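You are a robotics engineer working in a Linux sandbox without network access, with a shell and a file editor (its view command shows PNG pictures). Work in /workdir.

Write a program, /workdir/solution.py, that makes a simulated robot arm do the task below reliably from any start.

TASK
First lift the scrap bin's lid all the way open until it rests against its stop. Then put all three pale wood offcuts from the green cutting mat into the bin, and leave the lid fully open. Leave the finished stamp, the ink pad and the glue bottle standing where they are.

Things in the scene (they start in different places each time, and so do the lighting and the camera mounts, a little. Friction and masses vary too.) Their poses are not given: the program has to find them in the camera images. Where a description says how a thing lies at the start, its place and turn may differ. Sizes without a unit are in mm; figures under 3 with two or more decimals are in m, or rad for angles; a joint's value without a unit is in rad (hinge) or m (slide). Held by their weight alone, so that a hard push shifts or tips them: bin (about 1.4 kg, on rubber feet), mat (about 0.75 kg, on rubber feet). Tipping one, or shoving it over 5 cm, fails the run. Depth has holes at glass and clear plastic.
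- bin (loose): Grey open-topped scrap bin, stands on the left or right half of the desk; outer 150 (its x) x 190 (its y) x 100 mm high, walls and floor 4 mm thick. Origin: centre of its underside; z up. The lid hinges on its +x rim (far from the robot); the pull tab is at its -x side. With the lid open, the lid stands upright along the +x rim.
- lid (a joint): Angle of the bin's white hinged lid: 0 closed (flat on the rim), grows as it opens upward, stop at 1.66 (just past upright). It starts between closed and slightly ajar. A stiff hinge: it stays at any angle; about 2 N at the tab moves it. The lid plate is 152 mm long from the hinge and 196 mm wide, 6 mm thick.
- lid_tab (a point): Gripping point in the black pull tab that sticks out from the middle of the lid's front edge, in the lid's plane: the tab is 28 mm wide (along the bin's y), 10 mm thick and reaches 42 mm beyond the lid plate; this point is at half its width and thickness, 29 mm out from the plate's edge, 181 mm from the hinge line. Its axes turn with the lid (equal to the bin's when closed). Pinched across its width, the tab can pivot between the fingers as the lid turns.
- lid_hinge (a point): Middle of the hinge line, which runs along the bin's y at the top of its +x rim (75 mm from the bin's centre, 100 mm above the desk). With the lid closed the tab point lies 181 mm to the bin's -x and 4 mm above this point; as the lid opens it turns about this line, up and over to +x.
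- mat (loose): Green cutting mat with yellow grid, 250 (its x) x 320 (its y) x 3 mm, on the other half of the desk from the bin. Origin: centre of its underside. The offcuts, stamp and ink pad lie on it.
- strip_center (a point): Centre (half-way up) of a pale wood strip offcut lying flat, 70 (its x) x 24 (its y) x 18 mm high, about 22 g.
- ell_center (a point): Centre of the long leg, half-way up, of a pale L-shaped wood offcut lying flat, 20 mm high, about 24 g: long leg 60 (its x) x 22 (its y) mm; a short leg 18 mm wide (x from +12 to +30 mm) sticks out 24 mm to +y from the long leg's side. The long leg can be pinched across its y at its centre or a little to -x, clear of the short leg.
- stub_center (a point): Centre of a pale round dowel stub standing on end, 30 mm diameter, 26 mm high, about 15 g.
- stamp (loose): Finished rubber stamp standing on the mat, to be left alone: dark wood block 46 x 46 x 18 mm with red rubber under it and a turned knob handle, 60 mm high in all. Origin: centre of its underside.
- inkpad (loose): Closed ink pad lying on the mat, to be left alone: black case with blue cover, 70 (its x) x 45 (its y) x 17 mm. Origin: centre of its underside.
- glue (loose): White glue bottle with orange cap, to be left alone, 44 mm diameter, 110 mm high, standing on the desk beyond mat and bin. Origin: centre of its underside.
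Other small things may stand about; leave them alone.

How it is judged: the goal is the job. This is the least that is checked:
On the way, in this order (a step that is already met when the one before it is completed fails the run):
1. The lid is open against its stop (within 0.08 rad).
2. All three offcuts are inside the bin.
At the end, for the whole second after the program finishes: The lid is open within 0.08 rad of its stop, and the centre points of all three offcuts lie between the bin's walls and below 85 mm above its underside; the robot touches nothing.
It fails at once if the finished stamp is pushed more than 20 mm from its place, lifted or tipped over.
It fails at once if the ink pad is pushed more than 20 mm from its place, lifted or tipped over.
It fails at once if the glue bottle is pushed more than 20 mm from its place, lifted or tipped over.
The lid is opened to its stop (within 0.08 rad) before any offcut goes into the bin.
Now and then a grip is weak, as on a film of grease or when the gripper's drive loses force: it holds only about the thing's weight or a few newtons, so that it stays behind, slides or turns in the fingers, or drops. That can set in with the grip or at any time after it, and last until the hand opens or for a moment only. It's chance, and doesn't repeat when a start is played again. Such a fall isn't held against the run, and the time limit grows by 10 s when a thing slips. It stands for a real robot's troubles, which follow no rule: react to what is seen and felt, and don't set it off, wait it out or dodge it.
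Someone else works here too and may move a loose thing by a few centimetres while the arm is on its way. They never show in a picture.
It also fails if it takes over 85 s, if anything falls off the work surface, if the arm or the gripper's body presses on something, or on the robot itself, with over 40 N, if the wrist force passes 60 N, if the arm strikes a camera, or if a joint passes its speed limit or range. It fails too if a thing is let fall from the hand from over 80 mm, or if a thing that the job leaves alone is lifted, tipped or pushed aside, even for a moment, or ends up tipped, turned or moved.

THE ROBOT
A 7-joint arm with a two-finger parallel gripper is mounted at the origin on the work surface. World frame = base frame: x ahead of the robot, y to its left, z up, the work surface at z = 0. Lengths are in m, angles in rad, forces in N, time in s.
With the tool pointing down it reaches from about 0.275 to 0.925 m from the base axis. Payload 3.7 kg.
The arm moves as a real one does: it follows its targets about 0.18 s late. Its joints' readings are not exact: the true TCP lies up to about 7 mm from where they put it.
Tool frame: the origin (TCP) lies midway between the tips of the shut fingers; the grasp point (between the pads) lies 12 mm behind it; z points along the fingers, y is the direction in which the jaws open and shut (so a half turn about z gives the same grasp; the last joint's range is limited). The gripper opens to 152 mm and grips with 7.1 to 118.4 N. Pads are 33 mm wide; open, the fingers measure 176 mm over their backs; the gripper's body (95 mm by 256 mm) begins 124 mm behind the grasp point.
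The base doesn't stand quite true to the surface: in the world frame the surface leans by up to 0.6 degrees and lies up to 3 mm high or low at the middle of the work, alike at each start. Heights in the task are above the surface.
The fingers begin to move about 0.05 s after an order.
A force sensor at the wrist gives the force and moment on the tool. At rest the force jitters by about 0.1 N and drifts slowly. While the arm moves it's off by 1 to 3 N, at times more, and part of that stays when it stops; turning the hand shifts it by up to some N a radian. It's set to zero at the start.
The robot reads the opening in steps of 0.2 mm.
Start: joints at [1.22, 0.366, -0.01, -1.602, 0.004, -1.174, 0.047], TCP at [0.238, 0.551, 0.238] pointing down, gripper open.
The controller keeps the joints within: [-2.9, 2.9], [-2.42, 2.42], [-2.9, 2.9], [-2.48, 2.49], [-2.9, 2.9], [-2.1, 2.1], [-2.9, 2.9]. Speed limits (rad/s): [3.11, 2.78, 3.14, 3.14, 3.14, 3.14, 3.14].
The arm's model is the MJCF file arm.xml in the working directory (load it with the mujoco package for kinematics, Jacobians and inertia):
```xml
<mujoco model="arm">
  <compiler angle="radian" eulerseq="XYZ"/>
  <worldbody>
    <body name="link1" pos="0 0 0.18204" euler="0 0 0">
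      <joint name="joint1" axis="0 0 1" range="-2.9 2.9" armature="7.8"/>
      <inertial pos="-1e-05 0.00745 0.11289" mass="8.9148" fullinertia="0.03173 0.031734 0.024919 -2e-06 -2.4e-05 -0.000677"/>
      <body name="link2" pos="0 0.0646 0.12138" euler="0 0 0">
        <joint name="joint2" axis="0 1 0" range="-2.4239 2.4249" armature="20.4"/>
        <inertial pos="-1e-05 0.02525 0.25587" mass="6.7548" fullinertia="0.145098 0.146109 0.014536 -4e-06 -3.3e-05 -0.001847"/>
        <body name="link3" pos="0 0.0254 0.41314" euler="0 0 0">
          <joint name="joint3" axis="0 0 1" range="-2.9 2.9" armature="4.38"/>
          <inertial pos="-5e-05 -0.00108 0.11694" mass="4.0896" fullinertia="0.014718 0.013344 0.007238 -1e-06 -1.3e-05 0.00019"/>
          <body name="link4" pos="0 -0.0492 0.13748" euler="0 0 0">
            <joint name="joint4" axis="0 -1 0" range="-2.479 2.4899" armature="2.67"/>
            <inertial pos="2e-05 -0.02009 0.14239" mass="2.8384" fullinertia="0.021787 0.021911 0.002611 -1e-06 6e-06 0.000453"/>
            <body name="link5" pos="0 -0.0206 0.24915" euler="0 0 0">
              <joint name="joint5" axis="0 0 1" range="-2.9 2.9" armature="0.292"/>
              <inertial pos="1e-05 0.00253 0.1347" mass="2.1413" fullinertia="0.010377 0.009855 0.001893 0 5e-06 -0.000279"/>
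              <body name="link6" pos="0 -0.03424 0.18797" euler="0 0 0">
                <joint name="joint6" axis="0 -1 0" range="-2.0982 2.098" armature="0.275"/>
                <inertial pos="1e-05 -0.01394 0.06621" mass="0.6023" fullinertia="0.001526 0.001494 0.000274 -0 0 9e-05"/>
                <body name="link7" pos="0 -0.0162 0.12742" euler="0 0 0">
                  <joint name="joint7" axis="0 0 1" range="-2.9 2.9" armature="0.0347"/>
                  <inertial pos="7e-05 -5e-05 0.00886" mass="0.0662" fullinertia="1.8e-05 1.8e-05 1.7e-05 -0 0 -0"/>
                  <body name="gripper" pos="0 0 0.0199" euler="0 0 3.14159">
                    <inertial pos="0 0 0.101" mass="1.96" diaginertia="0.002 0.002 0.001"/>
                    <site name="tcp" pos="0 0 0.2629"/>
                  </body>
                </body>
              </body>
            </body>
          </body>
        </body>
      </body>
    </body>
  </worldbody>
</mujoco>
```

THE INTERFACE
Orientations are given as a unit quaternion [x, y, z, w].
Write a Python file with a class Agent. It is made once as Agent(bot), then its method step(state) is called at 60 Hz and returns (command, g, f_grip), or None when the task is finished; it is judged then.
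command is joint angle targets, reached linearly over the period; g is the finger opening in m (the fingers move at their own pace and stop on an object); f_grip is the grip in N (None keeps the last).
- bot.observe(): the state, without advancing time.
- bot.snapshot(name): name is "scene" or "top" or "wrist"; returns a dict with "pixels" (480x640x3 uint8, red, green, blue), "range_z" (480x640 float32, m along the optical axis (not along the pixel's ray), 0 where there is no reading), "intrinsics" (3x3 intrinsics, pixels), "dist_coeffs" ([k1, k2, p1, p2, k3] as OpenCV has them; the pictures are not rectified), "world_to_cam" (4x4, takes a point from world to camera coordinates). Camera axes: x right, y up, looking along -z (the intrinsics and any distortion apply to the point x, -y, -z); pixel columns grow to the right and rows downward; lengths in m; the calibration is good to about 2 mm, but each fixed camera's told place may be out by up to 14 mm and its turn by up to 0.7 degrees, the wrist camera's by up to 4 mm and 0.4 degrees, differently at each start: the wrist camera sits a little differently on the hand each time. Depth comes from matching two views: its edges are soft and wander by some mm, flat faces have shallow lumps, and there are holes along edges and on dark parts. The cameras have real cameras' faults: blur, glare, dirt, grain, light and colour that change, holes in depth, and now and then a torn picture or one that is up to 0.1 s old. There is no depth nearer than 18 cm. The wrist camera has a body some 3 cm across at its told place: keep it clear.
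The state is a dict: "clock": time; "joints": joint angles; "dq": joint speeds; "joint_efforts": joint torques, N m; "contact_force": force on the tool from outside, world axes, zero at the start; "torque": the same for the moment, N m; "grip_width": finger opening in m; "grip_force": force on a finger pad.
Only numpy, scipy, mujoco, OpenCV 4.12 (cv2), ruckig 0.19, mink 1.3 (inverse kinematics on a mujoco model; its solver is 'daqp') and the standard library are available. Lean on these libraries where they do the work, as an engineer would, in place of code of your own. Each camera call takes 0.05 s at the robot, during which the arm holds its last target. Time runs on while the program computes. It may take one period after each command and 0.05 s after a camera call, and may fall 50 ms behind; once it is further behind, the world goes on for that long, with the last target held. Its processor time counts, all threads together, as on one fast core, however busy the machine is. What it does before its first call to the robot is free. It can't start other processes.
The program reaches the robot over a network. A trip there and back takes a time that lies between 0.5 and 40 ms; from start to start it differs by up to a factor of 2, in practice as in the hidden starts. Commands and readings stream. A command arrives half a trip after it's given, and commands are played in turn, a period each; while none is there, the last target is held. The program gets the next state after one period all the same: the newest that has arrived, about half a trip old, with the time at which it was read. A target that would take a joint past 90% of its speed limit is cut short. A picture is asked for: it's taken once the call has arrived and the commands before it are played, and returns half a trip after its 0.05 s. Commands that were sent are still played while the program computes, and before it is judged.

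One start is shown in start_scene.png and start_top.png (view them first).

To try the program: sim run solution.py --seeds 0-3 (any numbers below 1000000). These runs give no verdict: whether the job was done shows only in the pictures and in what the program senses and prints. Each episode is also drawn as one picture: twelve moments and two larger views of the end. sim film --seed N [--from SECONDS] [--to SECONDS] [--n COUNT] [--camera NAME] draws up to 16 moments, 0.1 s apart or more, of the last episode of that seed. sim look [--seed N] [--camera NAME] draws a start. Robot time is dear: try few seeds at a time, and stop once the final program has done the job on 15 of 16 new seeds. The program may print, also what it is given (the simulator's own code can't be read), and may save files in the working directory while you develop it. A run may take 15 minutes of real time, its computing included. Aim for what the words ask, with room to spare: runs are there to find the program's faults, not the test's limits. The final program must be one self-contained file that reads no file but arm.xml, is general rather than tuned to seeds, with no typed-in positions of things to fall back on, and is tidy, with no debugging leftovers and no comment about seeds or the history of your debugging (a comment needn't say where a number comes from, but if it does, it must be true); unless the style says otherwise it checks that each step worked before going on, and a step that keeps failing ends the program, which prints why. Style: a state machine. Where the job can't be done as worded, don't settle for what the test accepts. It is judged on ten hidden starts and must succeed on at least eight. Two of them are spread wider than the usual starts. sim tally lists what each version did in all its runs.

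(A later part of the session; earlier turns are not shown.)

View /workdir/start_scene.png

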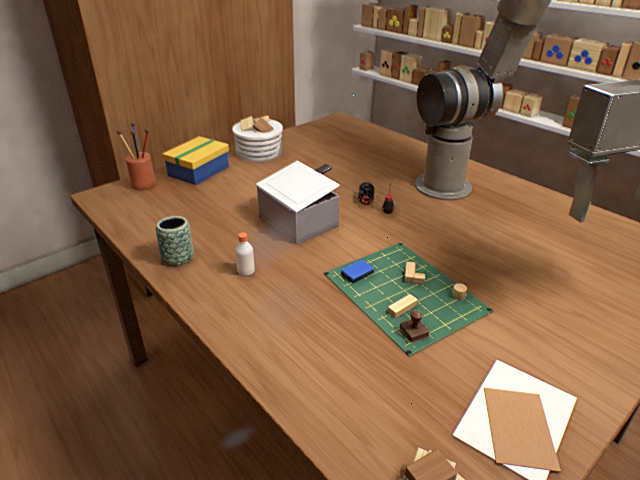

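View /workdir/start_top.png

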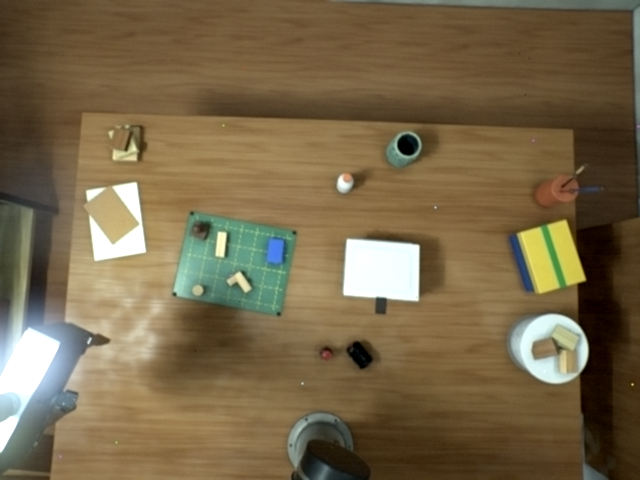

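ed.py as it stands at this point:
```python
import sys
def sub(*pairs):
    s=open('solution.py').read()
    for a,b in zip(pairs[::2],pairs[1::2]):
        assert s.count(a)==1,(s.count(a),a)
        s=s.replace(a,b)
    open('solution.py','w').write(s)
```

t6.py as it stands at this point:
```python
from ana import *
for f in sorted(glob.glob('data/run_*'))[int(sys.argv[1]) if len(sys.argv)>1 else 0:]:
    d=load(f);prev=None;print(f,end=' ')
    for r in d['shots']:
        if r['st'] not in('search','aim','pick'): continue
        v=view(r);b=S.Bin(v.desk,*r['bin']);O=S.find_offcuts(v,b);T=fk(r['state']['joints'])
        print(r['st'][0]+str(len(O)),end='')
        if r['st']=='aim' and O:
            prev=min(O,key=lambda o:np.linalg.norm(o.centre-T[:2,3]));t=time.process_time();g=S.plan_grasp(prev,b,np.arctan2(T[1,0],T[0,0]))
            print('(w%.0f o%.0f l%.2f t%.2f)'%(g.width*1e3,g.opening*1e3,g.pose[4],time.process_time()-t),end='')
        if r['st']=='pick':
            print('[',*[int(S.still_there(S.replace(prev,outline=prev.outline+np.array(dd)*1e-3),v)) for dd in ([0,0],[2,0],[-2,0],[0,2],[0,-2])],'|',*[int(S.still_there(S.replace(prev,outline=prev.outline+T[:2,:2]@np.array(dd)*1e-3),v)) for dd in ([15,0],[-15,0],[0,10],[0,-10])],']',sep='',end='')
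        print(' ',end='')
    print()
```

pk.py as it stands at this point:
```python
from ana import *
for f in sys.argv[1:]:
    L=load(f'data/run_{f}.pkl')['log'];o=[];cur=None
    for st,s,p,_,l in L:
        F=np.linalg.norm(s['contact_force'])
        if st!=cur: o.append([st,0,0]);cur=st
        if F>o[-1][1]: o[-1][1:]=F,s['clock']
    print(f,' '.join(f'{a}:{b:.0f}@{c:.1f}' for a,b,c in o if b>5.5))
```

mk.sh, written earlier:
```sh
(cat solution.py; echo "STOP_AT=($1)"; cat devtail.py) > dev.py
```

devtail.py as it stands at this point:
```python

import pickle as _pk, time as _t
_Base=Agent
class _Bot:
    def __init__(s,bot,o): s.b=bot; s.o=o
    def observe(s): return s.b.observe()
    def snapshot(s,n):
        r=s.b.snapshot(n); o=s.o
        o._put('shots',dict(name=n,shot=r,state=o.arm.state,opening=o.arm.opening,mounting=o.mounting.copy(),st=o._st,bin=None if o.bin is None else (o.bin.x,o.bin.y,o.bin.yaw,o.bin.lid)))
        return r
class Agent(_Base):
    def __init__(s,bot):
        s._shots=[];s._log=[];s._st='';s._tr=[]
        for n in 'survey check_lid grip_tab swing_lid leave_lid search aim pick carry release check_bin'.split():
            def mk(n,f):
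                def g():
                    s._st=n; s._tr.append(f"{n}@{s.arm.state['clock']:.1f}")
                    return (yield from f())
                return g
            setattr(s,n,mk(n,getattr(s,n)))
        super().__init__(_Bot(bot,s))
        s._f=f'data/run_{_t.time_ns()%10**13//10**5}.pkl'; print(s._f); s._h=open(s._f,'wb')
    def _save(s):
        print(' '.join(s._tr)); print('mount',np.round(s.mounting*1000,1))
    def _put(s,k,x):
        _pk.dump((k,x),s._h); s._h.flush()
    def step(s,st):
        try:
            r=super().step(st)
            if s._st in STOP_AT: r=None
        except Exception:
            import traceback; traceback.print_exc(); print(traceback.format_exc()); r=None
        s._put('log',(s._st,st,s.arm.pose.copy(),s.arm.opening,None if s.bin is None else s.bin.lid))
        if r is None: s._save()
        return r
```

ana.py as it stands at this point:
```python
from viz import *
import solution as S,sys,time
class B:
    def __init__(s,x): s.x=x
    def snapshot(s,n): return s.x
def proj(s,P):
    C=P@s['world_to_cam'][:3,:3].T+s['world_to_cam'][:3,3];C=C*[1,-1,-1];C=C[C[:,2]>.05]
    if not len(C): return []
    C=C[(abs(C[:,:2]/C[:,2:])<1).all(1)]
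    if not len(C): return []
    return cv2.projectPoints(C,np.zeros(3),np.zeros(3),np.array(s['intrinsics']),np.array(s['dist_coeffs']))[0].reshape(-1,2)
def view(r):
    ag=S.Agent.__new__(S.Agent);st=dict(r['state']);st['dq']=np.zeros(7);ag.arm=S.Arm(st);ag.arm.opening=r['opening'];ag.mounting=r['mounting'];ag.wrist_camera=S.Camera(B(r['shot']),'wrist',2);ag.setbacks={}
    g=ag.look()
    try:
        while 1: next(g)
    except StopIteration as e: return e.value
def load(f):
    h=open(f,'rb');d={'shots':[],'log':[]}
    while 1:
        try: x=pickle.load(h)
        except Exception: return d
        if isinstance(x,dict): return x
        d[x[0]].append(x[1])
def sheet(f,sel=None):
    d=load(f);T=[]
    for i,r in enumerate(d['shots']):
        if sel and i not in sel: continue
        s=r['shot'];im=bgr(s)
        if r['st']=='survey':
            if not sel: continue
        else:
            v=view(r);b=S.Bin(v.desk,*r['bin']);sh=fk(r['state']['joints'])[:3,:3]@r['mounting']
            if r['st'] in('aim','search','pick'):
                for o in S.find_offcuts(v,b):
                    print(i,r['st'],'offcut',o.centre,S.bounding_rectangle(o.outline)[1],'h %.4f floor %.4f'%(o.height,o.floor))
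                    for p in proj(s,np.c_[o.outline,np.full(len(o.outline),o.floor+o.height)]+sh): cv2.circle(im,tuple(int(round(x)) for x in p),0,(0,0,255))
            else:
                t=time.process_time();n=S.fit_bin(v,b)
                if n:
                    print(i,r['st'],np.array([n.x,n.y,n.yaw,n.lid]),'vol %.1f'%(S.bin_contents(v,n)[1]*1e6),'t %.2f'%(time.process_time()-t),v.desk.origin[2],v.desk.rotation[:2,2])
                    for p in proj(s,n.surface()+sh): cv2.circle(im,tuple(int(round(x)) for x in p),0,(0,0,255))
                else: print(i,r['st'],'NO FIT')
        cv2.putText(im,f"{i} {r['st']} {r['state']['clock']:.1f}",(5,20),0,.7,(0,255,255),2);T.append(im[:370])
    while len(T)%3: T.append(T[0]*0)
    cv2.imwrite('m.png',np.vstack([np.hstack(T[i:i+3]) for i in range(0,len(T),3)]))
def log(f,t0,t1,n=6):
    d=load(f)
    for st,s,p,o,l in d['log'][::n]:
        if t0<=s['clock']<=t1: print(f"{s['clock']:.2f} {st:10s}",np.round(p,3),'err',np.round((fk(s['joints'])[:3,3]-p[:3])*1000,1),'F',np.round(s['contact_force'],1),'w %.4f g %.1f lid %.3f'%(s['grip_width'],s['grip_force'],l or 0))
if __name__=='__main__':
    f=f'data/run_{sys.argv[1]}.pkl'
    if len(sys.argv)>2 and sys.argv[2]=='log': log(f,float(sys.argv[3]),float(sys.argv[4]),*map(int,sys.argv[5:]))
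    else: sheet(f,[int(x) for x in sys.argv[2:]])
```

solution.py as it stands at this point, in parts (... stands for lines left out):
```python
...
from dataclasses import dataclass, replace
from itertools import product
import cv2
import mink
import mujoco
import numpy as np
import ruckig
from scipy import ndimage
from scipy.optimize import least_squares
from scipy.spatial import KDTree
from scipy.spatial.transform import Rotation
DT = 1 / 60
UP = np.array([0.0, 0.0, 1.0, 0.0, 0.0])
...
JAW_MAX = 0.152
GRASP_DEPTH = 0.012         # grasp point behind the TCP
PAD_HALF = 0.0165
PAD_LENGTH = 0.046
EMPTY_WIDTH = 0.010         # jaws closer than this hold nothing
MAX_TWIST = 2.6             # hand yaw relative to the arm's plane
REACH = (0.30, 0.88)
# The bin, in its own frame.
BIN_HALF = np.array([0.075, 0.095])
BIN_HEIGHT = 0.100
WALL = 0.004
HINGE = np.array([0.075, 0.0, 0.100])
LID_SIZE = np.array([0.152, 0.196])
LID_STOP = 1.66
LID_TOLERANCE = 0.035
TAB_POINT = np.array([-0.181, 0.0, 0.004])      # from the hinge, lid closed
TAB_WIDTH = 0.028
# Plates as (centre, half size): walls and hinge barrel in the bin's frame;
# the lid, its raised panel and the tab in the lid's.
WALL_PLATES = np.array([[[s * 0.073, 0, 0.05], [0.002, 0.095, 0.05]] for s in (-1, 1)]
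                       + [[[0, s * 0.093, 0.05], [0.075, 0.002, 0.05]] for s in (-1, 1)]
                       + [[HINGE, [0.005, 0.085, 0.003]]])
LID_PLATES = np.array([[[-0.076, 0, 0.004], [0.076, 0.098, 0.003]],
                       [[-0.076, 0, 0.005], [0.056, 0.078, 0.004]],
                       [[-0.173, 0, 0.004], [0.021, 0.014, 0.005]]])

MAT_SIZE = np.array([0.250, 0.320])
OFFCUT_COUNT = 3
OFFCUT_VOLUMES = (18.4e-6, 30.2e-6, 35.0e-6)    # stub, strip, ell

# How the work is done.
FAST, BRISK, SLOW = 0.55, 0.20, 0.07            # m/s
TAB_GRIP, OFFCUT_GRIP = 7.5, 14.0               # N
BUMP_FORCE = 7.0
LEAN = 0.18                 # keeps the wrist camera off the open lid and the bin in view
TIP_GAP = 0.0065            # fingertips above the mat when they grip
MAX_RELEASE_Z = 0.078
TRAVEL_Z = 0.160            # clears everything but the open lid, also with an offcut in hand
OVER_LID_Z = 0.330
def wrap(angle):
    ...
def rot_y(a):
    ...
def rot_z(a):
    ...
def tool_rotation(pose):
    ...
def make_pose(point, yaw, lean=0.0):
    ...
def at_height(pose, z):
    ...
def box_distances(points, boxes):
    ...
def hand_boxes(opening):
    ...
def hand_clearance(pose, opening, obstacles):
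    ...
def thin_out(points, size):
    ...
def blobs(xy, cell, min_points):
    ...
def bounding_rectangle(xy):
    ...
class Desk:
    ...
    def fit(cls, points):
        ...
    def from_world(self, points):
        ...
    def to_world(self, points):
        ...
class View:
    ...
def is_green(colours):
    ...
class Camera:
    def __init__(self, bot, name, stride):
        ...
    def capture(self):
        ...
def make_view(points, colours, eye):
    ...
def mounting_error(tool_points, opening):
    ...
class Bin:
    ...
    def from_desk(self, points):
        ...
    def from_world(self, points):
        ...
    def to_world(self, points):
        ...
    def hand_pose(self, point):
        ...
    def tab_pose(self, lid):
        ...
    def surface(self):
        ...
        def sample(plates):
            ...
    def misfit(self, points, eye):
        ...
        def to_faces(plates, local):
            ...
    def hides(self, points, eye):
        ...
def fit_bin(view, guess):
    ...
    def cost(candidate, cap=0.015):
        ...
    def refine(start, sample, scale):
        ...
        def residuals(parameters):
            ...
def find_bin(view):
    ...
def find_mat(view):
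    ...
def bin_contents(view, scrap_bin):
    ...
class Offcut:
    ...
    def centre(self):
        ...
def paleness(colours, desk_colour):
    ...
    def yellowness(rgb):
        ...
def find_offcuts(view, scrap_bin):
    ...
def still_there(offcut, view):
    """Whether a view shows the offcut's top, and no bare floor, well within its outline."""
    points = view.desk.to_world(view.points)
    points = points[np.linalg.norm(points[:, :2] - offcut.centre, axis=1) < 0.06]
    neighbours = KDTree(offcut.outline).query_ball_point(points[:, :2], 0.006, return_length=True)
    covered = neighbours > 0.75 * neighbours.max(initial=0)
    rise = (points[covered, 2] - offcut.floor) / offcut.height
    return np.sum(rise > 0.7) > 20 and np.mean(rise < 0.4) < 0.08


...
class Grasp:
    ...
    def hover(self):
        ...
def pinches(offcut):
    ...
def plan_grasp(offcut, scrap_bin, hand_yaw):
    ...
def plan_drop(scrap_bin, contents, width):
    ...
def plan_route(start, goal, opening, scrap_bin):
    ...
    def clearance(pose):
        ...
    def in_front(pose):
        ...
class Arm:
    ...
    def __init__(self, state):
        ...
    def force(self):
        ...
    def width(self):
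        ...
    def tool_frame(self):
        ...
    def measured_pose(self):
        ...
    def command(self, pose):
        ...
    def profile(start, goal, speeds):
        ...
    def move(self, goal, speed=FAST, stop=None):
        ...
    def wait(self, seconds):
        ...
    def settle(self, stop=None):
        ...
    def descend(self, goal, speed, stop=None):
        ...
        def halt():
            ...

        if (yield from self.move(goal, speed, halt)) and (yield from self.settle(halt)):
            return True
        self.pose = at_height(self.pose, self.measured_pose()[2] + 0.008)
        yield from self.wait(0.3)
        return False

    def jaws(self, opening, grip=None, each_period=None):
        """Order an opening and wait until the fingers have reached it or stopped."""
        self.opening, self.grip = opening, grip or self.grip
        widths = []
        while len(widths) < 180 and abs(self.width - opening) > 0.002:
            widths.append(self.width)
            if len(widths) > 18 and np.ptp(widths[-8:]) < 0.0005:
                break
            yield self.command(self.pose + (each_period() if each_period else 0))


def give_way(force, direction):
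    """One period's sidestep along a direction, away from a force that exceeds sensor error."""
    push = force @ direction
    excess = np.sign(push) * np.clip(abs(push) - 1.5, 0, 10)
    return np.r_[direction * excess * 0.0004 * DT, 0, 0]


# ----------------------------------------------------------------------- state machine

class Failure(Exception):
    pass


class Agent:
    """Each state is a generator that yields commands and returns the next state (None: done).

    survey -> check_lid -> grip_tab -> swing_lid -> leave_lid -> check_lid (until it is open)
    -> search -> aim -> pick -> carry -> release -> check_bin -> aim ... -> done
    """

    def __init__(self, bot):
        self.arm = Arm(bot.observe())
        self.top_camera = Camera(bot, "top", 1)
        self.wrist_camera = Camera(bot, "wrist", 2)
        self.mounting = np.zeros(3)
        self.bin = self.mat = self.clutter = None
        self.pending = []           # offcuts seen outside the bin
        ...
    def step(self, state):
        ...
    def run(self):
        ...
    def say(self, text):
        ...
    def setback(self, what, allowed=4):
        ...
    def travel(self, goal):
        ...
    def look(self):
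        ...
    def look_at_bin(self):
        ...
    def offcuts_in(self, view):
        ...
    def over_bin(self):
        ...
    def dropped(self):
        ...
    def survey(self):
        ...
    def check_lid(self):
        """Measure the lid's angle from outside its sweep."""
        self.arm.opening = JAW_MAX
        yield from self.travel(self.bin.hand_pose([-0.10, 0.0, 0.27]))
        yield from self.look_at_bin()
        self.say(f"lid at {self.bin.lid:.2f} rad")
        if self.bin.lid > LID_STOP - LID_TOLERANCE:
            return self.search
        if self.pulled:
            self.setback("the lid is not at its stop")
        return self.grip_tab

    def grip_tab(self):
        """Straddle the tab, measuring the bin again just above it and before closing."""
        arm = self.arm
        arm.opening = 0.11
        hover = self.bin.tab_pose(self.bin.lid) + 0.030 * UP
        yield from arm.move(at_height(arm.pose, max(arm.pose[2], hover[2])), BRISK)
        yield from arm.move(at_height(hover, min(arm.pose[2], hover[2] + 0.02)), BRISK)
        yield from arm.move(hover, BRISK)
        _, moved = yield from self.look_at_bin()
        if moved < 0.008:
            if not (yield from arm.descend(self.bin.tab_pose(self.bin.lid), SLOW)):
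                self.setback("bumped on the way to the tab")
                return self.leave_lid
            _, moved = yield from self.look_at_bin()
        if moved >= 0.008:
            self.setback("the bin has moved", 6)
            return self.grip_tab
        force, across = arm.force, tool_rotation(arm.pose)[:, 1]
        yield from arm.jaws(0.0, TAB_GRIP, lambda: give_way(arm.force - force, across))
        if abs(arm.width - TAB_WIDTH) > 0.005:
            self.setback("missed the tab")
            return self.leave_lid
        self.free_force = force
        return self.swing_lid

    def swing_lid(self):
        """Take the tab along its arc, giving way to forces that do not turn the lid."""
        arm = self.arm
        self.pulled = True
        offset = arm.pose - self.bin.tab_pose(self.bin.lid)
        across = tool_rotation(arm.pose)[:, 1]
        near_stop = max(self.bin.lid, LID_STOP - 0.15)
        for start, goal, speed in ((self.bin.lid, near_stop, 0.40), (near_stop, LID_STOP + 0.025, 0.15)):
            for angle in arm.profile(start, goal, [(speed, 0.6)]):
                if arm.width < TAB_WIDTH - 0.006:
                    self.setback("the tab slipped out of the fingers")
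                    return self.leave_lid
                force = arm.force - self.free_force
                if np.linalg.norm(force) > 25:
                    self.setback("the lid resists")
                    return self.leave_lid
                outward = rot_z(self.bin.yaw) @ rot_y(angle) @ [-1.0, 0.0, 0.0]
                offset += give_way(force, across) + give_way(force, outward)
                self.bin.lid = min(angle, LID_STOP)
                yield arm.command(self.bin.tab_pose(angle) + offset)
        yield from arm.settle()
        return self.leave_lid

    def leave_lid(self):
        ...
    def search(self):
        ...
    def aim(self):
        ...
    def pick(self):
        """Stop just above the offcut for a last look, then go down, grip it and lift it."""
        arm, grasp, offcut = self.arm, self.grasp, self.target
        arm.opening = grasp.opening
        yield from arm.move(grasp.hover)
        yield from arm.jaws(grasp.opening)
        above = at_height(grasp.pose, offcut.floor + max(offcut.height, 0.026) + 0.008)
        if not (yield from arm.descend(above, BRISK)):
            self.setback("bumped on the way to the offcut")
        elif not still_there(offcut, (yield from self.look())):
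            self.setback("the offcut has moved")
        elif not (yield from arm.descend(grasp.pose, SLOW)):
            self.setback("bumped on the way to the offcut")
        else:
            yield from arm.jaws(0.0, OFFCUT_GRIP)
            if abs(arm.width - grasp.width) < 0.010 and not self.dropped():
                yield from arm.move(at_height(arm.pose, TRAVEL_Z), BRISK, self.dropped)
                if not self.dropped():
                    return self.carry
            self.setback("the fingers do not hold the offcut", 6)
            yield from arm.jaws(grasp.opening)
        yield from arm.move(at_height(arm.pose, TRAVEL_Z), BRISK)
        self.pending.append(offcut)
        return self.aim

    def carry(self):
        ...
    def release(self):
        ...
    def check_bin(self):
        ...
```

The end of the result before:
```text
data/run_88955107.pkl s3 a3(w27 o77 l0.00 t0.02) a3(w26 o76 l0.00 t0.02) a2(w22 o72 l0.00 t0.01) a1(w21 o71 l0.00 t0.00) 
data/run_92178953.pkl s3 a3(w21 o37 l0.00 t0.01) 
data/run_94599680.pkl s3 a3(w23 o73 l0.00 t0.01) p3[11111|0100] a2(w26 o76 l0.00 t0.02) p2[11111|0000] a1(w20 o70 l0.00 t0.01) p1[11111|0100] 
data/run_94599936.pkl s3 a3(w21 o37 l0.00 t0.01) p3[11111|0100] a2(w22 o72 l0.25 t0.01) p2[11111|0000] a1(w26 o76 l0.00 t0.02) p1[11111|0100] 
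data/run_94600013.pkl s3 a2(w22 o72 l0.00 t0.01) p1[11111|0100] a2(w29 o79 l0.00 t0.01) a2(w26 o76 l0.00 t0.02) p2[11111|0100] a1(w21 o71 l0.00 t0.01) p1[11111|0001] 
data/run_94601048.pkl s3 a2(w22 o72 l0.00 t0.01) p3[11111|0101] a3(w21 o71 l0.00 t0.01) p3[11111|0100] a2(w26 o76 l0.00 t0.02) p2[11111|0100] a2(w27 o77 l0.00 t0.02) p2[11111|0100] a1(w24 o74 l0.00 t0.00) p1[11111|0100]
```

```bash
cd /workdir; export OPENBLAS_NUM_THREADS=1; cat > e6.py <<'E'
from ed import sub
sub('''"""Whether a view shows the offcut's top, and no bare floor, well within its outline."""''','''"""Whether a view shows no bare floor within the offcut's outline, and nothing new around it."""''',
'''    rise = (points[covered, 2] - offcut.floor) / offcut.height
    return np.sum(rise > 0.7) > 20 and np.mean(rise < 0.4) < 0.08
''','''    rise = (points[:, 2] - offcut.floor) / offcut.height
    known = KDTree(np.vstack([offcut.outline, offcut.obstacles[:, :2]]))
    new = known.query(points[np.abs(rise - 1) < 0.2, :2])[0] > 0.007
    return np.sum(rise[covered] > 0.7) > 20 and np.mean(rise[covered] < 0.4) < 0.08 and new.sum() < 25
''')
E
python e6.py; python t6.py
cat > faults.py <<'E'
_A2=Agent
class Agent(_A2):
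    """dev only: force the jaws open at chosen moments"""
    def step(s,st):
        r=_A2.step(s,st)
        if r is None: return r
        if not hasattr(s,'fx'):
            k=int(abs(s.bin.x*1e4)) if s.bin else None
            if k is None: return r
            s.fx=dict(PLAN[0 if s.bin.y>0 else 1]); s.until=-1; s.t0={}
        t=st['clock']
        if s._st=='swing_lid' and 'lid' in s.fx and s.bin.lid>s.fx['lid']: del s.fx['lid']; s.until=t+.7; s.w=.04; print('inject lid',t)
        if s._st=='carry' and 'carry' in s.fx and s.binned==s.fx['carry'][0] and np.linalg.norm(s.arm.tool_frame()[1][:2]-[s.bin.x,s.bin.y])<s.fx['carry'][1]: del s.fx['carry']; s.until=t+.1; s.w=st['grip_width']+.004; print('inject carry',t)
        if s._st=='release' and 'rel' in s.fx and s.arm.tool_frame()[1][2]<s.fx['rel']: del s.fx['rel']; s.until=t+.12; s.w=st['grip_width']+.004; print('inject rel',t)
        return (r[0],s.w,r[2]) if t<s.until else r
E
sh mk.sh ""; (echo "PLAN=[dict(lid=.9,carry=(0,.22)),dict(lid=1.45,carry=(1,.19),rel=.07)]"; cat faults.py) >> dev.py; sim run dev.py --seeds 6-7
```

```text
data/run_88955107.pkl s3 a3(w27 o77 l0.00 t0.02) a3(w26 o76 l0.00 t0.02) a2(w22 o72 l0.00 t0.00) a1(w21 o71 l0.00 t0.01) 
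data/run_92178953.pkl s3 a3(w21 o37 l0.00 t0.01) 
data/run_94599680.pkl s3 a3(w23 o73 l0.00 t0.01) p3[11111|0000] a2(w26 o76 l0.00 t0.02) p2[11111|0000] a1(w20 o70 l0.00 t0.00) p1[11111|0000] 
data/run_94599936.pkl s3 a3(w21 o37 l0.00 t0.01) p3[11111|0000] a2(w22 o72 l0.25 t0.01) p2[11111|0000] a1(w26 o76 l0.00 t0.02) p1[11111|0000] 
data/run_94600013.pkl s3 a2(w22 o72 l0.00 t0.01) p1[11111|0000] a2(w29 o79 l0.00 t0.00) a2(w26 o76 l0.00 t0.02) p2[11111|0000] a1(w21 o71 l0.00 t0.01) p1[11111|0000] 
data/run_94601048.pkl s3 a2(w22 o72 l0.00 t0.01) p3[11111|0000] a3(w21 o71 l0.00 t0.01) p3[11111|0000] a2(w26 o76 l0.00 t0.02) p2[11111|0000] a2(w27 o77 l0.00 t0.01) p2[11111|0000] a1(w24 o74 l0.00 t0.01) p1[11111|0000] 
seed 6: stopped at 86.87 s: the program stopped with an error, or used up its computing time (86.87 s, 0.15 s of it while the program computed)
  peaks (forces smoothed over 0.04 s; joint_speed as a share of its limit): {'wrist_N': 15.2, 'joint_speed': 0.77}
  printed:
    Traceback (most recent call last):
      File "/workdir/dev.py", line 998, in step
        r=super().step(st)
      File "/workdir/dev.py", line 695, in step
        return next(self.commands, None)
      File "/workdir/dev.py", line 701, in run
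        state = yield from state()
                ^^^^^^^^^^^^^^^^^^
      File "/workdir/dev.py", line 987, in g
        return (yield from f())
                ^^^^^^^^^^^^^^
      File "/workdir/dev.py", line 957, in check_bin
        view, _ = yield from self.look_at_bin()
                  ^^^^^^^^^^^^^^^^^^^^^^^^^^^^^
      File "/workdir/dev.py", line 745, in look_at_bin
        view = yield from self.look()
               ^^^^^^^^^^^^^^^^^^^^^^
      File "/workdir/dev.py", line 729, in look
        points, colours, eye = self.wrist_camera.capture()
                               ~~~~~~~~~~~~~~~~~~~~~~~~~^^
      File "/workdir/dev.py", line 192, in capture
        shot = self.bot.snapshot(self.name)
      File "/workdir/dev.py", line 978, in snapshot
        o._put('shots',dict(name=n,shot=r,state=o.arm.state,opening=o.arm.opening,mounting=o.mounting.copy(),st=o._st,bin=None if o.bin is None else (o.bin.x,o.bin.y,o.bin.yaw,o.bin.lid)))
        ~~~~~~^^^^^^^^^^^^^^^^^^^^^^^^^^^^^^^^^^^^^^^^^^^^^^^^^^^^^^^^^^^^^^^^^^^^^^^^^^^^^^^^^^^^^^^^^^^^^^^^^^^^^^^^^^^^^^^^^^^^^^^^^^^^^^^^^^^^^^^^^^^^^^^^^^^^^^^^^^^^^^^^^^^^^^^^^^^^^^
      File "/workdir/dev.py", line 995, in _put
        _pk.dump((k,x),s._h); s._h.flush()
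        ~~~~~~~~^^^^^^^^^^^^
    OSError: [Errno 27] File too large
    Traceback (most recent call last):
      File "/workdir/dev.py", line 1010, in step
        r=_A2.step(s,st)
      File "/workdir/dev.py", line 1002, in step
        s._put('log',(s._st,st,s.arm.pose.copy(),s.arm.opening,None if s.bin is None else s.bin.lid))
        ~~~~~~^^^^^^^^^^^^^^^^^^^^^^^^^^^^^^^^^^^^^^^^^^^^^^^^^^^^^^^^^^^^^^^^^^^^^^^^^^^^^^^^^^^^^^^
      File "/workdir/dev.py", line 995, in _put
        _pk.dump((k,x),s._h); s._h.flush()
                              ~~~~~~~~~~^^
    OSError: [Errno 27] File too large
    data/run_98104482.pkl
    [  3.0 s] lid at 0.13 rad
    inject lid 9.2667
    [ 10.2 s] the tab slipped out of the fingers
    [ 12.6 s] lid at 0.86 rad
    [ 12.6 s] the lid is not at its stop
    [ 22.5 s] lid at 1.67 rad
    [ 25.1 s] 3 offcut(s) in sight
    inject carry 32.075
    [ 32.8 s] the offcut slipped out of the fingers
    [ 33.6 s] 0 in the bin (0 cm3), lid at 1.66 rad
    [ 36.3 s] 3 offcut(s) in sight
    [ 49.4 s] 1 in the bin (16 cm3), lid at 1.66 rad
    [ 56.6 s] the fingers do not hold the offcut
    [ 70.9 s] 2 in the bin (49 cm3), lid at 1.66 rad
    Traceback (most recent call last):
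      File "/workdir/dev.py", line 998, in step
        r=super().step(st)
      File "/workdir/dev.py", line 695, in step
        return next(self.commands, None)
      File "/workdir/dev.py", line 701, in run
        state = yield from state()
                ^^^^^^^^^^^^^^^^^^
      File "/workdir/dev.py", line 987, in g
        return (yield from f())
                ^^^^^^^^^^^^^^
      File "/workdir/dev.py", line 957, in check_bin
        view, _ = yield from self.look_at_bin()
                  ^^^^^^^^^^^^^^^^^^^^^^^^^^^^^
      File "/workdir/dev.py", line 745, in look_at_bin
        view = yield from self.look()
               ^^^^^^^^^^^^^^^^^^^^^^
      File "/workdir/dev.py", line 729, in look
        points, colours, eye = self.wrist_camera.capture()
                               ~~~~~~~~~~~~~~~~~~~~~~~~~^^
      File "/workdir/dev.py", line 192, in capture
        shot = self.bot.snapshot(self.name)
      File "/workdir/dev.py", line 978, in snapshot
        o._put('shots',dict(name=n,shot=r,state=o.arm.state,opening=o.arm.opening,mounting=o.mounting.copy(),st=o._st,bin=None if o.bin is None else (o.bin.x,o.bin.y,o.bin.yaw,o.bin.lid)))
        ~~~~~~^^^^^^^^^^^^^^^^^^^^^^^^^^^^^^^^^^^^^^^^^^^^^^^^^^^^^^^^^^^^^^^^^^^^^^^^^^^^^^^^^^^^^^^^^^^^^^^^^^^^^^^^^^^^^^^^^^^^^^^^^^^^^^^^^^^^^^^^^^^^^^^^^^^^^^^^^^^^^^^^^^^^^^^^^^^^^^
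      File "/workdir/dev.py", line 995, in _put
        _pk.dump((k,x),s._h); s._h.flush()
        ~~~~~~~~^^^^^^^^^^^^
    OSError: [Errno 27] File too large
    
    Exception ignored in: <_io.BufferedWriter name='data/run_98104482.pkl'>
    OSError: [Errno 27] File too large
seed 7: ran (29.67 s, 0.38 s of it while the program computed)
  peaks (forces smoothed over 0.04 s; joint_speed as a share of its limit): {'wrist_N': 15.94, 'joint_speed': 0.43}
  printed:
    data/run_98103177.pkl
    [  3.5 s] lid at 0.21 rad
    inject lid 10.7417
    [ 11.6 s] the tab slipped out of the fingers
    [ 14.5 s] lid at 1.42 rad
    [ 14.5 s] the lid is not at its stop
    [ 24.3 s] lid at 1.62 rad
    [ 24.3 s] the lid is not at its stop
    [ 27.0 s] the wrist view does not match the bin
    [ 27.2 s] the wrist view does not match the bin
    [ 27.3 s] the wrist view does not match the bin
    [ 27.6 s] the wrist view does not match the bin
    [ 27.7 s] the wrist view does not match the bin
    [ 27.9 s] the wrist view does not match the bin
    [ 28.1 s] giving up: the wrist view does not match the bin (7 times)
    survey@0.0 check_lid@0.0 grip_tab@3.5 swing_lid@7.2 leave_lid@11.6 check_lid@12.8 grip_tab@14.5 swing_lid@18.8 leave_lid@21.4 check_lid@22.5 grip_tab@24.3
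    mount [-1.2 -1.5 -0.5]
seed 6 drawn, picture: /workdir/pics/film_13_6.png
seed 7 drawn, picture: /workdir/pics/film_13_7.png
2 run
```

```bash
cd /workdir; export OPENBLAS_NUM_THREADS=1; python ana.py 98103177 4 5 6 7 8 9 10 11 12; python ana.py 98103177 log 17 22 10; python pk.py 98103177 98104482
```

View /workdir/m.png

View /workdir/pics/film_13_6.png

```text
4 check_lid [ 0.5846 -0.1245 -0.1404  0.2065] vol 0.0 t 0.15 0.005326861911917889 [0.0185 0.0018]
5 grip_tab [ 0.5832 -0.1246 -0.132   0.2086] vol 0.0 t 0.14 0.006168277604234812 [0.0187 0.002 ]
6 grip_tab [ 0.5829 -0.1242 -0.1305  0.2098] vol 0.0 t 0.13 0.006398126987210272 [0.0187 0.002 ]
7 check_lid [ 0.5774 -0.1236 -0.1225  1.4219] vol 0.0 t 0.10 0.005547309767259192 [0.0187 0.0017]
8 grip_tab [ 0.5775 -0.124  -0.1204  1.4157] vol 0.0 t 0.10 0.006326409121189387 [0.019  0.0017]
9 grip_tab [ 0.5773 -0.124  -0.1245  1.4171] vol 0.0 t 0.16 0.006182709975146618 [0.0187 0.0019]
10 check_lid [ 0.5887 -0.1258 -0.1208  1.6244] vol 0.0 t 0.10 0.005555361343065127 [0.0188 0.0017]
11 grip_tab NO FIT
12 grip_tab NO FIT
17.10 grip_tab   [ 0.636 -0.13   0.291 -0.123  0.18 ] err [ 0.  -0.1  0.4] F [-0.  -0.4 -0.2] w 0.1099 g 0.0 lid 1.416
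17.27 grip_tab   [ 0.636 -0.13   0.283 -0.122  0.18 ] err [0.3 0.  8.6] F [ 0.1 -0.5 -0.1] w 0.1099 g 0.0 lid 1.416
17.43 grip_tab   [ 0.636 -0.13   0.271 -0.121  0.18 ] err [ 3.  -0.4 17.6] F [ 0.5 -1.1  1.5] w 0.1099 g 0.0 lid 1.416
17.60 grip_tab   [ 0.635 -0.13   0.263 -0.12   0.18 ] err [ 1.7 -0.1 13.3] F [-0.5 -0.8 -0.2] w 0.1099 g 0.0 lid 1.416
17.77 grip_tab   [ 0.635 -0.13   0.262 -0.12   0.18 ] err [0.2 0.1 3. ] F [ 0.1  0.1 -0.8] w 0.1099 g 0.0 lid 1.416
17.93 grip_tab   [ 0.635 -0.13   0.262 -0.12   0.18 ] err [0.1 0.1 0.5] F [ 0.  -0.  -0.1] w 0.1099 g 0.0 lid 1.416
18.10 grip_tab   [ 0.635 -0.13   0.262 -0.12   0.18 ] err [0.  0.1 0.1] F [-0.2 -0.1  0. ] w 0.1099 g 0.0 lid 1.416
18.39 grip_tab   [ 0.635 -0.13   0.262 -0.12   0.18 ] err [-0.1  0.1 -0.1] F [-0.4 -0.3  0.2] w 0.0994 g 0.0 lid 1.417
18.56 grip_tab   [ 0.635 -0.13   0.262 -0.12   0.18 ] err [-0.1  0.1 -0.1] F [-0.3 -0.3 -0. ] w 0.0633 g 0.0 lid 1.417
18.73 grip_tab   [ 0.635 -0.13   0.262 -0.12   0.18 ] err [-0.1 -0.1 -0. ] F [ 0.6 -3.   0.4] w 0.0281 g 7.9 lid 1.417
18.89 swing_lid  [ 0.635 -0.13   0.262 -0.12   0.18 ] err [-0.1  0.1 -0.1] F [-0.8 -5.2  1.5] w 0.0281 g 7.5 lid 1.417
19.06 swing_lid  [ 0.637 -0.131  0.262 -0.12   0.18 ] err [-1.9  0.6 -0.3] F [-0.8 -5.1  1.2] w 0.0281 g 7.5 lid 1.427
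19.23 swing_lid  [ 0.642 -0.132  0.263 -0.12   0.18 ] err [-6.4  1.6 -0.9] F [-1.4 -7.8 10.6] w 0.0281 g 7.5 lid 1.454
19.39 swing_lid  [ 0.648 -0.133  0.264 -0.12   0.18 ] err [-9.2  2.  -2.6] F [-4.  -5.8 11.6] w 0.0281 g 7.5 lid 1.487
19.56 swing_lid  [ 0.651 -0.133  0.265 -0.12   0.18 ] err [-6.6  1.9 -3. ] F [-3.2 -5.1  9.6] w 0.0281 g 7.5 lid 1.506
19.73 swing_lid  [ 0.652 -0.134  0.265 -0.12   0.18 ] err [-3.6  1.7 -3.3] F [-2.6 -4.9  7. ] w 0.0281 g 7.5 lid 1.510
19.89 swing_lid  [ 0.653 -0.134  0.265 -0.12   0.18 ] err [-3.2  1.9 -3.5] F [-2.4 -4.5  4.6] w 0.0281 g 7.5 lid 1.514
20.06 swing_lid  [ 0.656 -0.135  0.266 -0.12   0.18 ] err [-6.2  2.5 -3.6] F [-2.8 -4.6  1.9] w 0.0281 g 7.5 lid 1.534
20.23 swing_lid  [ 0.66  -0.135  0.265 -0.12   0.18 ] err [-8.2  2.9 -3.4] F [-1.8 -2.  -3. ] w 0.0281 g 7.5 lid 1.559
20.39 swing_lid  [ 0.665 -0.136  0.265 -0.12   0.18 ] err [-7.9  3.2 -2.5] F [ -1.7   0.2 -10.3] w 0.0281 g 7.5 lid 1.584
20.56 swing_lid  [ 0.669 -0.136  0.264 -0.12   0.18 ] err [-6.5  2.5 -0.9] F [-2.4  0.  -9.8] w 0.0281 g 7.5 lid 1.609
20.73 swing_lid  [ 0.674 -0.137  0.263 -0.12   0.18 ] err [-5.9  1.9  0.4] F [ -2.5   0.1 -10. ] w 0.0281 g 7.5 lid 1.634
20.89 swing_lid  [ 0.678 -0.138  0.262 -0.12   0.18 ] err [-5.5  1.6  1. ] F [-2.1  0.6 -9.8] w 0.0281 g 7.5 lid 1.659
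21.06 swing_lid  [ 0.682 -0.138  0.261 -0.12   0.18 ] err [-4.3  1.3  1.4] F [-1.5  0.5 -6.8] w 0.0281 g 7.5 lid 1.660
21.23 swing_lid  [ 0.683 -0.138  0.261 -0.12   0.18 ] err [-0.9  0.3  1.4] F [-1.2  3.6 -0.7] w 0.0278 g 7.5 lid 1.660
21.39 swing_lid  [ 0.683 -0.138  0.261 -0.12   0.18 ] err [ 1.  -0.   1.2] F [-0.9  4.6  2.8] w 0.0278 g 7.5 lid 1.660
21.56 leave_lid  [ 0.683 -0.138  0.261 -0.12   0.18 ] err [ 1.  -0.8  1. ] F [-0.5 -1.4 -0. ] w 0.0329 g 0.0 lid 1.660
21.73 leave_lid  [ 0.683 -0.138  0.261 -0.12   0.18 ] err [ 1.  -0.9  0.5] F [-0.1 -0.4 -0.1] w 0.0564 g 0.0 lid 1.660
21.89 leave_lid  [ 0.683 -0.138  0.266 -0.12   0.18 ] err [ 0.8 -0.9 -5.2] F [ 0.5 -0.4  0.7] w 0.0580 g 0.0 lid 1.660
98103177 check_lid:6@1.8 swing_lid:9@9.5 grip_tab:7@18.7 swing_lid:20@19.3 leave_lid:7@21.5
98104482 swing_lid:8@9.3 check_lid:6@11.6 swing_lid:16@16.5 check_lid:6@21.5 search:6@23.0 aim:6@25.8 search:6@35.0 aim:6@36.8 carry:7@64.3
```

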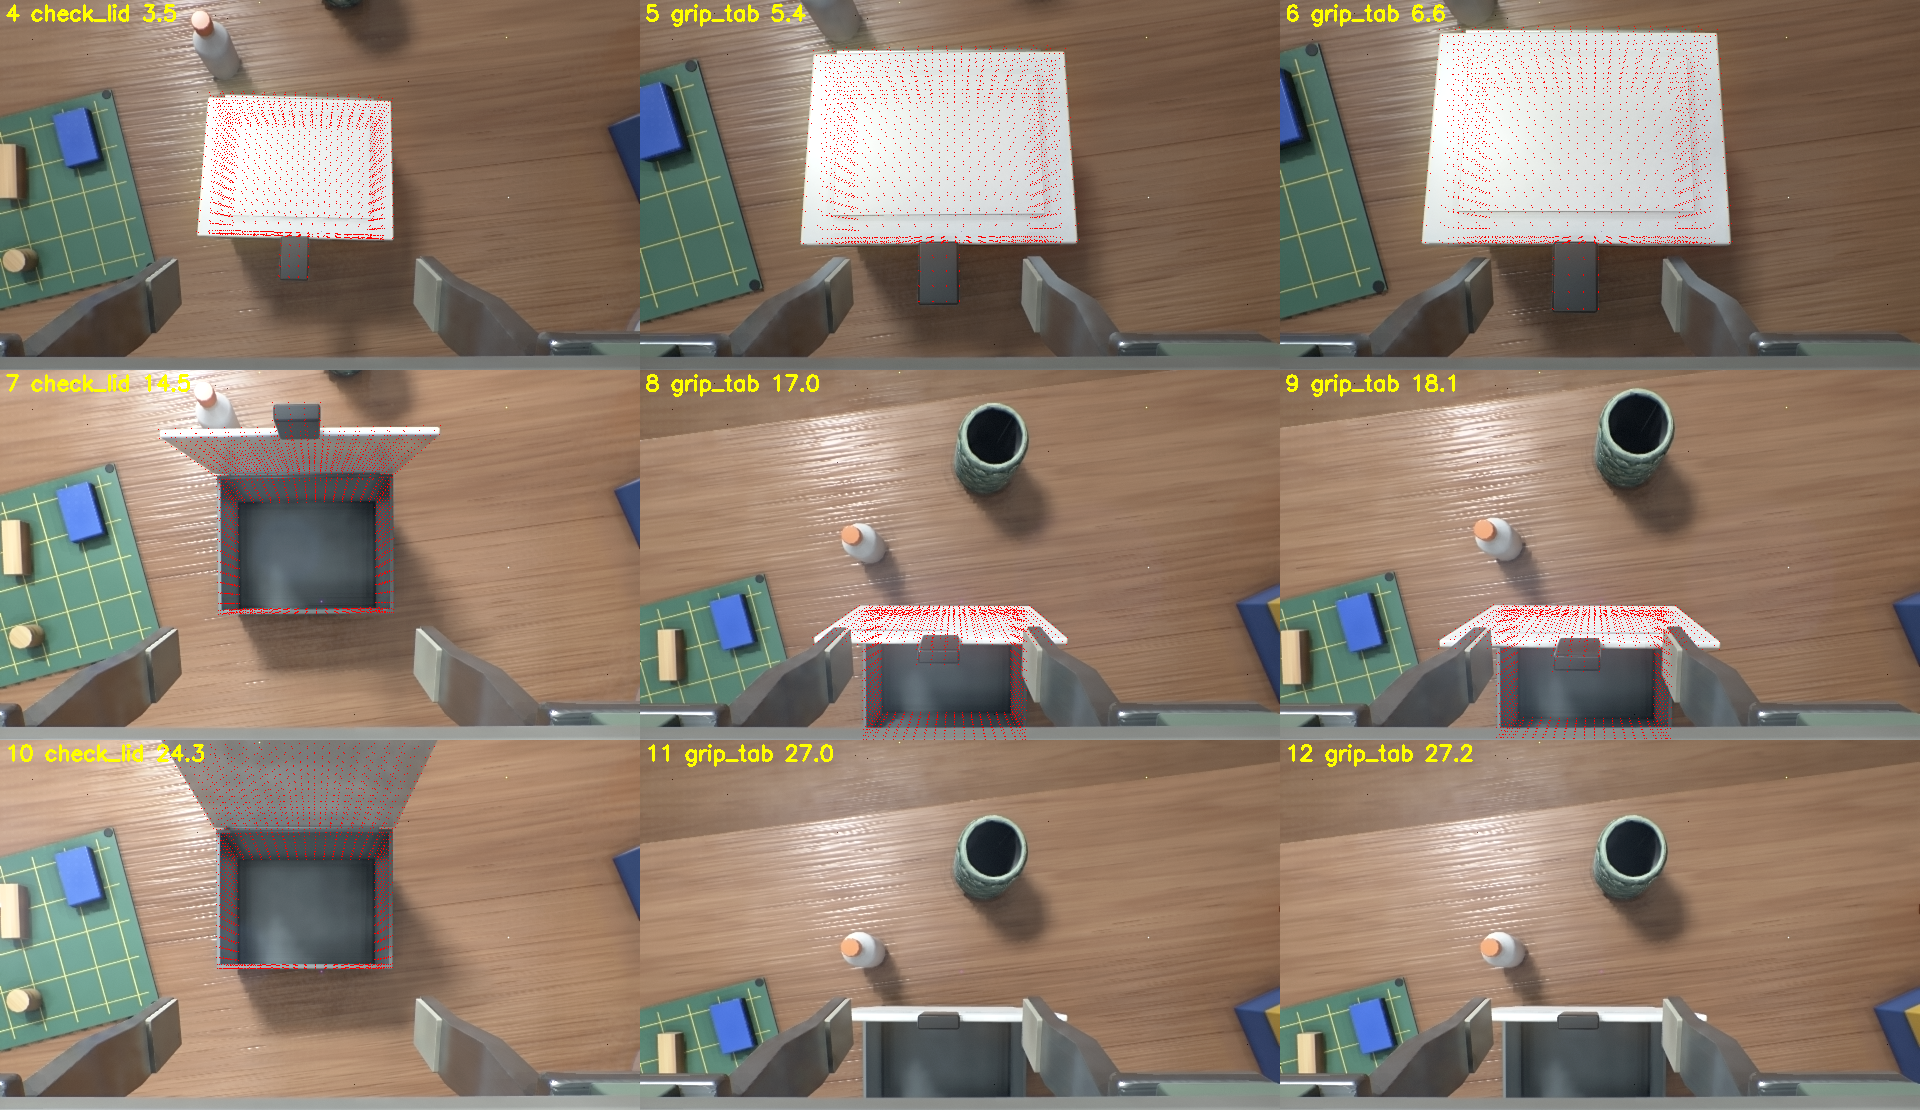

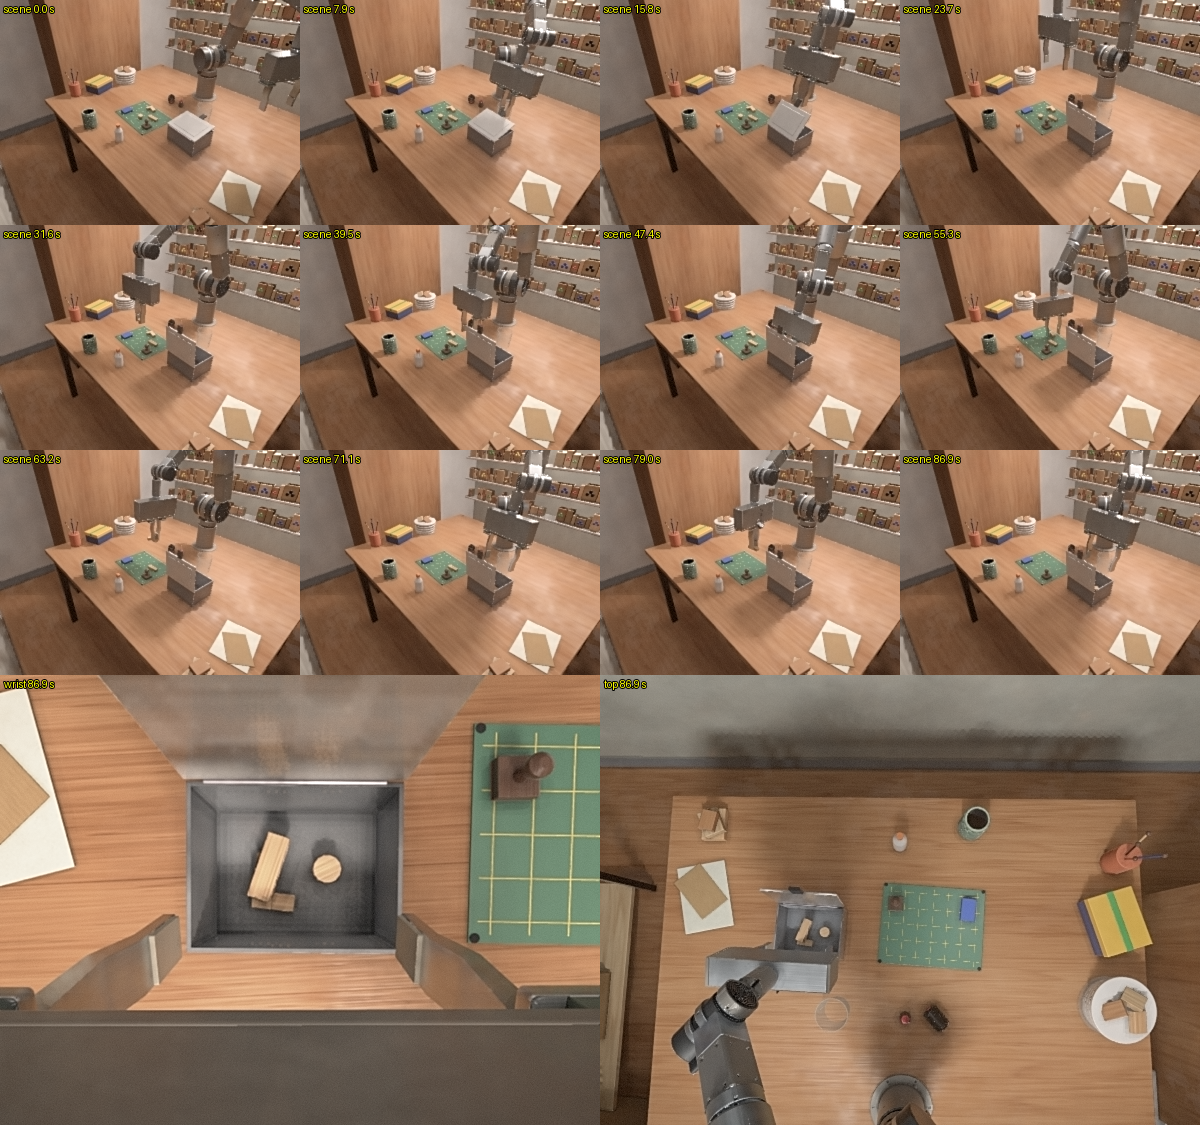

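```bash
cd /workdir; export OPENBLAS_NUM_THREADS=1; cat > e7.py <<'E'
from ed import sub
sub('''        return self.grip_tab

    def grip_tab''','''        return self.push_lid if self.bin.lid > STEEP_LID else self.grip_tab

    def push_lid(self):
        """Push a steep lid the rest of the way, with the shut fingertips against the tab."""
        arm = self.arm
        self.pulled = True
        goal = self.bin.hand_pose(HINGE + rot_y(LID_STOP + 0.01) @ [-0.165, 0.0, -0.001])
        goal[:3] -= PAD_HALF * tool_rotation(goal)[:, 0]
        ahead = np.r_[np.cos(self.bin.yaw), np.sin(self.bin.yaw), 0, 0, 0]
        start = goal - (0.2 * (LID_STOP - self.bin.lid) + 0.015) * ahead
        arm.opening = 0.0
        yield from arm.move(start, BRISK)
        yield from arm.jaws(0.0)
        yield from arm.move(goal, 0.04)
        yield from arm.settle()
        yield from arm.move(goal - 0.03 * ahead, BRISK)
        return self.check_lid

    def grip_tab''',
'LID_TOLERANCE = 0.035\n','LID_TOLERANCE = 0.025\nSTEEP_LID = 1.15\n',
'''                offset += give_way(force, across) + give_way(force, outward)
''','''                # Lean on the hinge a little: pulling on it would take the bin's weight off its feet.
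                offset += give_way(force, across) + give_way(force - 3.0 * np.sin(angle) * outward, outward)
''',
'''        yield from arm.move(grasp.hover)
        yield from arm.jaws(grasp.opening)
        above''','''        yield from arm.move(grasp.hover)
        yield from arm.jaws(grasp.opening, within=0.04)
        above''',
'''    def jaws(self, opening, grip=None, each_period=None):''','''    def jaws(self, opening, grip=None, each_period=None, within=0.002):''',
'abs(self.width - opening) > 0.002','abs(self.width - opening) > within',
'0.55, 0.20, 0.07','0.55, 0.25, 0.07',
'''    survey -> check_lid -> grip_tab -> swing_lid -> leave_lid -> check_lid (until it is open)
    -> search -> aim -> pick -> carry -> release -> check_bin -> aim ... -> done
''','''    survey -> check_lid -> grip_tab -> swing_lid -> leave_lid -> check_lid
    -> search -> aim -> pick -> carry -> release -> check_bin -> aim ... -> done

    A lid that is short of its stop goes to grip_tab again, or to push_lid if it is steep.
    An offcut that was missed goes back to aim, and one that was lost to search.
''')
s=open('devtail.py').read()
s=s.replace("check_lid grip_tab","check_lid push_lid grip_tab").replace("shot=r,","shot=dict(r,range_z=(r['range_z']*1e4).clip(0,65535).astype('u2')),")
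s=s.replace("        _pk.dump((k,x),s._h); s._h.flush()","        if s._h.tell()<58e6: _pk.dump((k,x),s._h); s._h.flush()")
open('devtail.py','w').write(s)
s=open('ana.py').read()
s=s.replace("        d[x[0]].append(x[1])","        if x[0]=='shots' and x[1]['shot']['range_z'].dtype=='u2': x[1]['shot']['range_z']=x[1]['shot']['range_z'].astype('f4')/1e4\n        d[x[0]].append(x[1])")
open('ana.py','w').write(s)
E
python e7.py; sh mk.sh ""; (echo "PLAN=[dict(lid=1.25,carry=(0,.17),rel=.1),dict(lid=1.5,carry=(1,.19),rel=.07)]"; cat faults.py) >> dev.py; sim run dev.py --seeds 7-8
```

```text
seed 7: stopped at 95.01 s: out of time (95.01 s, 0.39 s of it while the program computed)
  peaks (forces smoothed over 0.04 s; joint_speed as a share of its limit): {'wrist_N': 7.62, 'joint_speed': 0.76}
  printed:
    data/run_258487.pkl
    [  3.8 s] lid at 0.21 rad
    inject lid 11.0333
    [ 15.7 s] lid at 1.64 rad
    [ 18.1 s] 3 offcut(s) in sight
    inject rel 27.5167
    [ 28.1 s] the offcut slipped out of the fingers
    [ 29.9 s] 1 in the bin (32 cm3), lid at 1.63 rad
    [ 31.4 s] lid at 1.64 rad
    [ 33.7 s] 2 offcut(s) in sight
    inject carry 40.4583
    [ 41.1 s] the offcut slipped out of the fingers
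    [ 41.9 s] 2 in the bin (53 cm3), lid at 1.64 rad
    [ 55.2 s] 3 in the bin (98 cm3), lid at 1.63 rad
    [ 56.6 s] lid at 1.64 rad
    [ 66.9 s] 3 in the bin (98 cm3), lid at 1.63 rad
    [ 68.4 s] lid at 1.64 rad
    [ 78.6 s] 3 in the bin (97 cm3), lid at 1.63 rad
    [ 80.0 s] lid at 1.64 rad
    [ 90.3 s] 3 in the bin (100 cm3), lid at 1.63 rad
    [ 91.8 s] lid at 1.64 rad
seed 8: ran (61.88 s, 0.25 s of it while the program computed)
  peaks (forces smoothed over 0.04 s; joint_speed as a share of its limit): {'wrist_N': 7.52, 'joint_speed': 0.43}; upsets: ['bin was moved 16 mm at 4.4 s']
  printed:
    data/run_258511.pkl
    [  3.2 s] lid at 0.11 rad
    [  5.2 s] the bin has moved
    inject lid 11.6417
    [ 12.5 s] the tab slipped out of the fingers
    [ 15.0 s] lid at 1.20 rad
    [ 15.0 s] the lid is not at its stop
    [ 21.7 s] lid at 1.66 rad
    [ 24.3 s] 3 offcut(s) in sight
    inject carry 31.15
    [ 31.7 s] the offcut slipped out of the fingers
    [ 32.7 s] 1 in the bin (20 cm3), lid at 1.66 rad
    inject rel 43.7333
    [ 44.4 s] the offcut slipped out of the fingers
    [ 46.2 s] 2 in the bin (50 cm3), lid at 1.66 rad
    [ 60.4 s] 3 in the bin (92 cm3), lid at 1.66 rad
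    [ 60.4 s] done: the lid is open and the offcuts are in the bin
    survey@0.0 check_lid@0.0 grip_tab@3.2 grip_tab@5.2 swing_lid@8.4 leave_lid@12.5 check_lid@13.6 push_lid@15.0 check_lid@19.5 search@21.7 aim@24.3 pick@25.9 carry@30.2 check_bin@31.7 aim@32.7 pick@35.5 carry@39.9 release@42.3 check_bin@45.1 aim@46.2 pick@49.1 carry@53.4 release@56.2 check_bin@59.4
    mount [-1.8 -1.8 -0.3]
seed 7 drawn, picture: /workdir/pics/film_15_7.png
seed 8 drawn, picture: /workdir/pics/film_15_8.png
2 run
```

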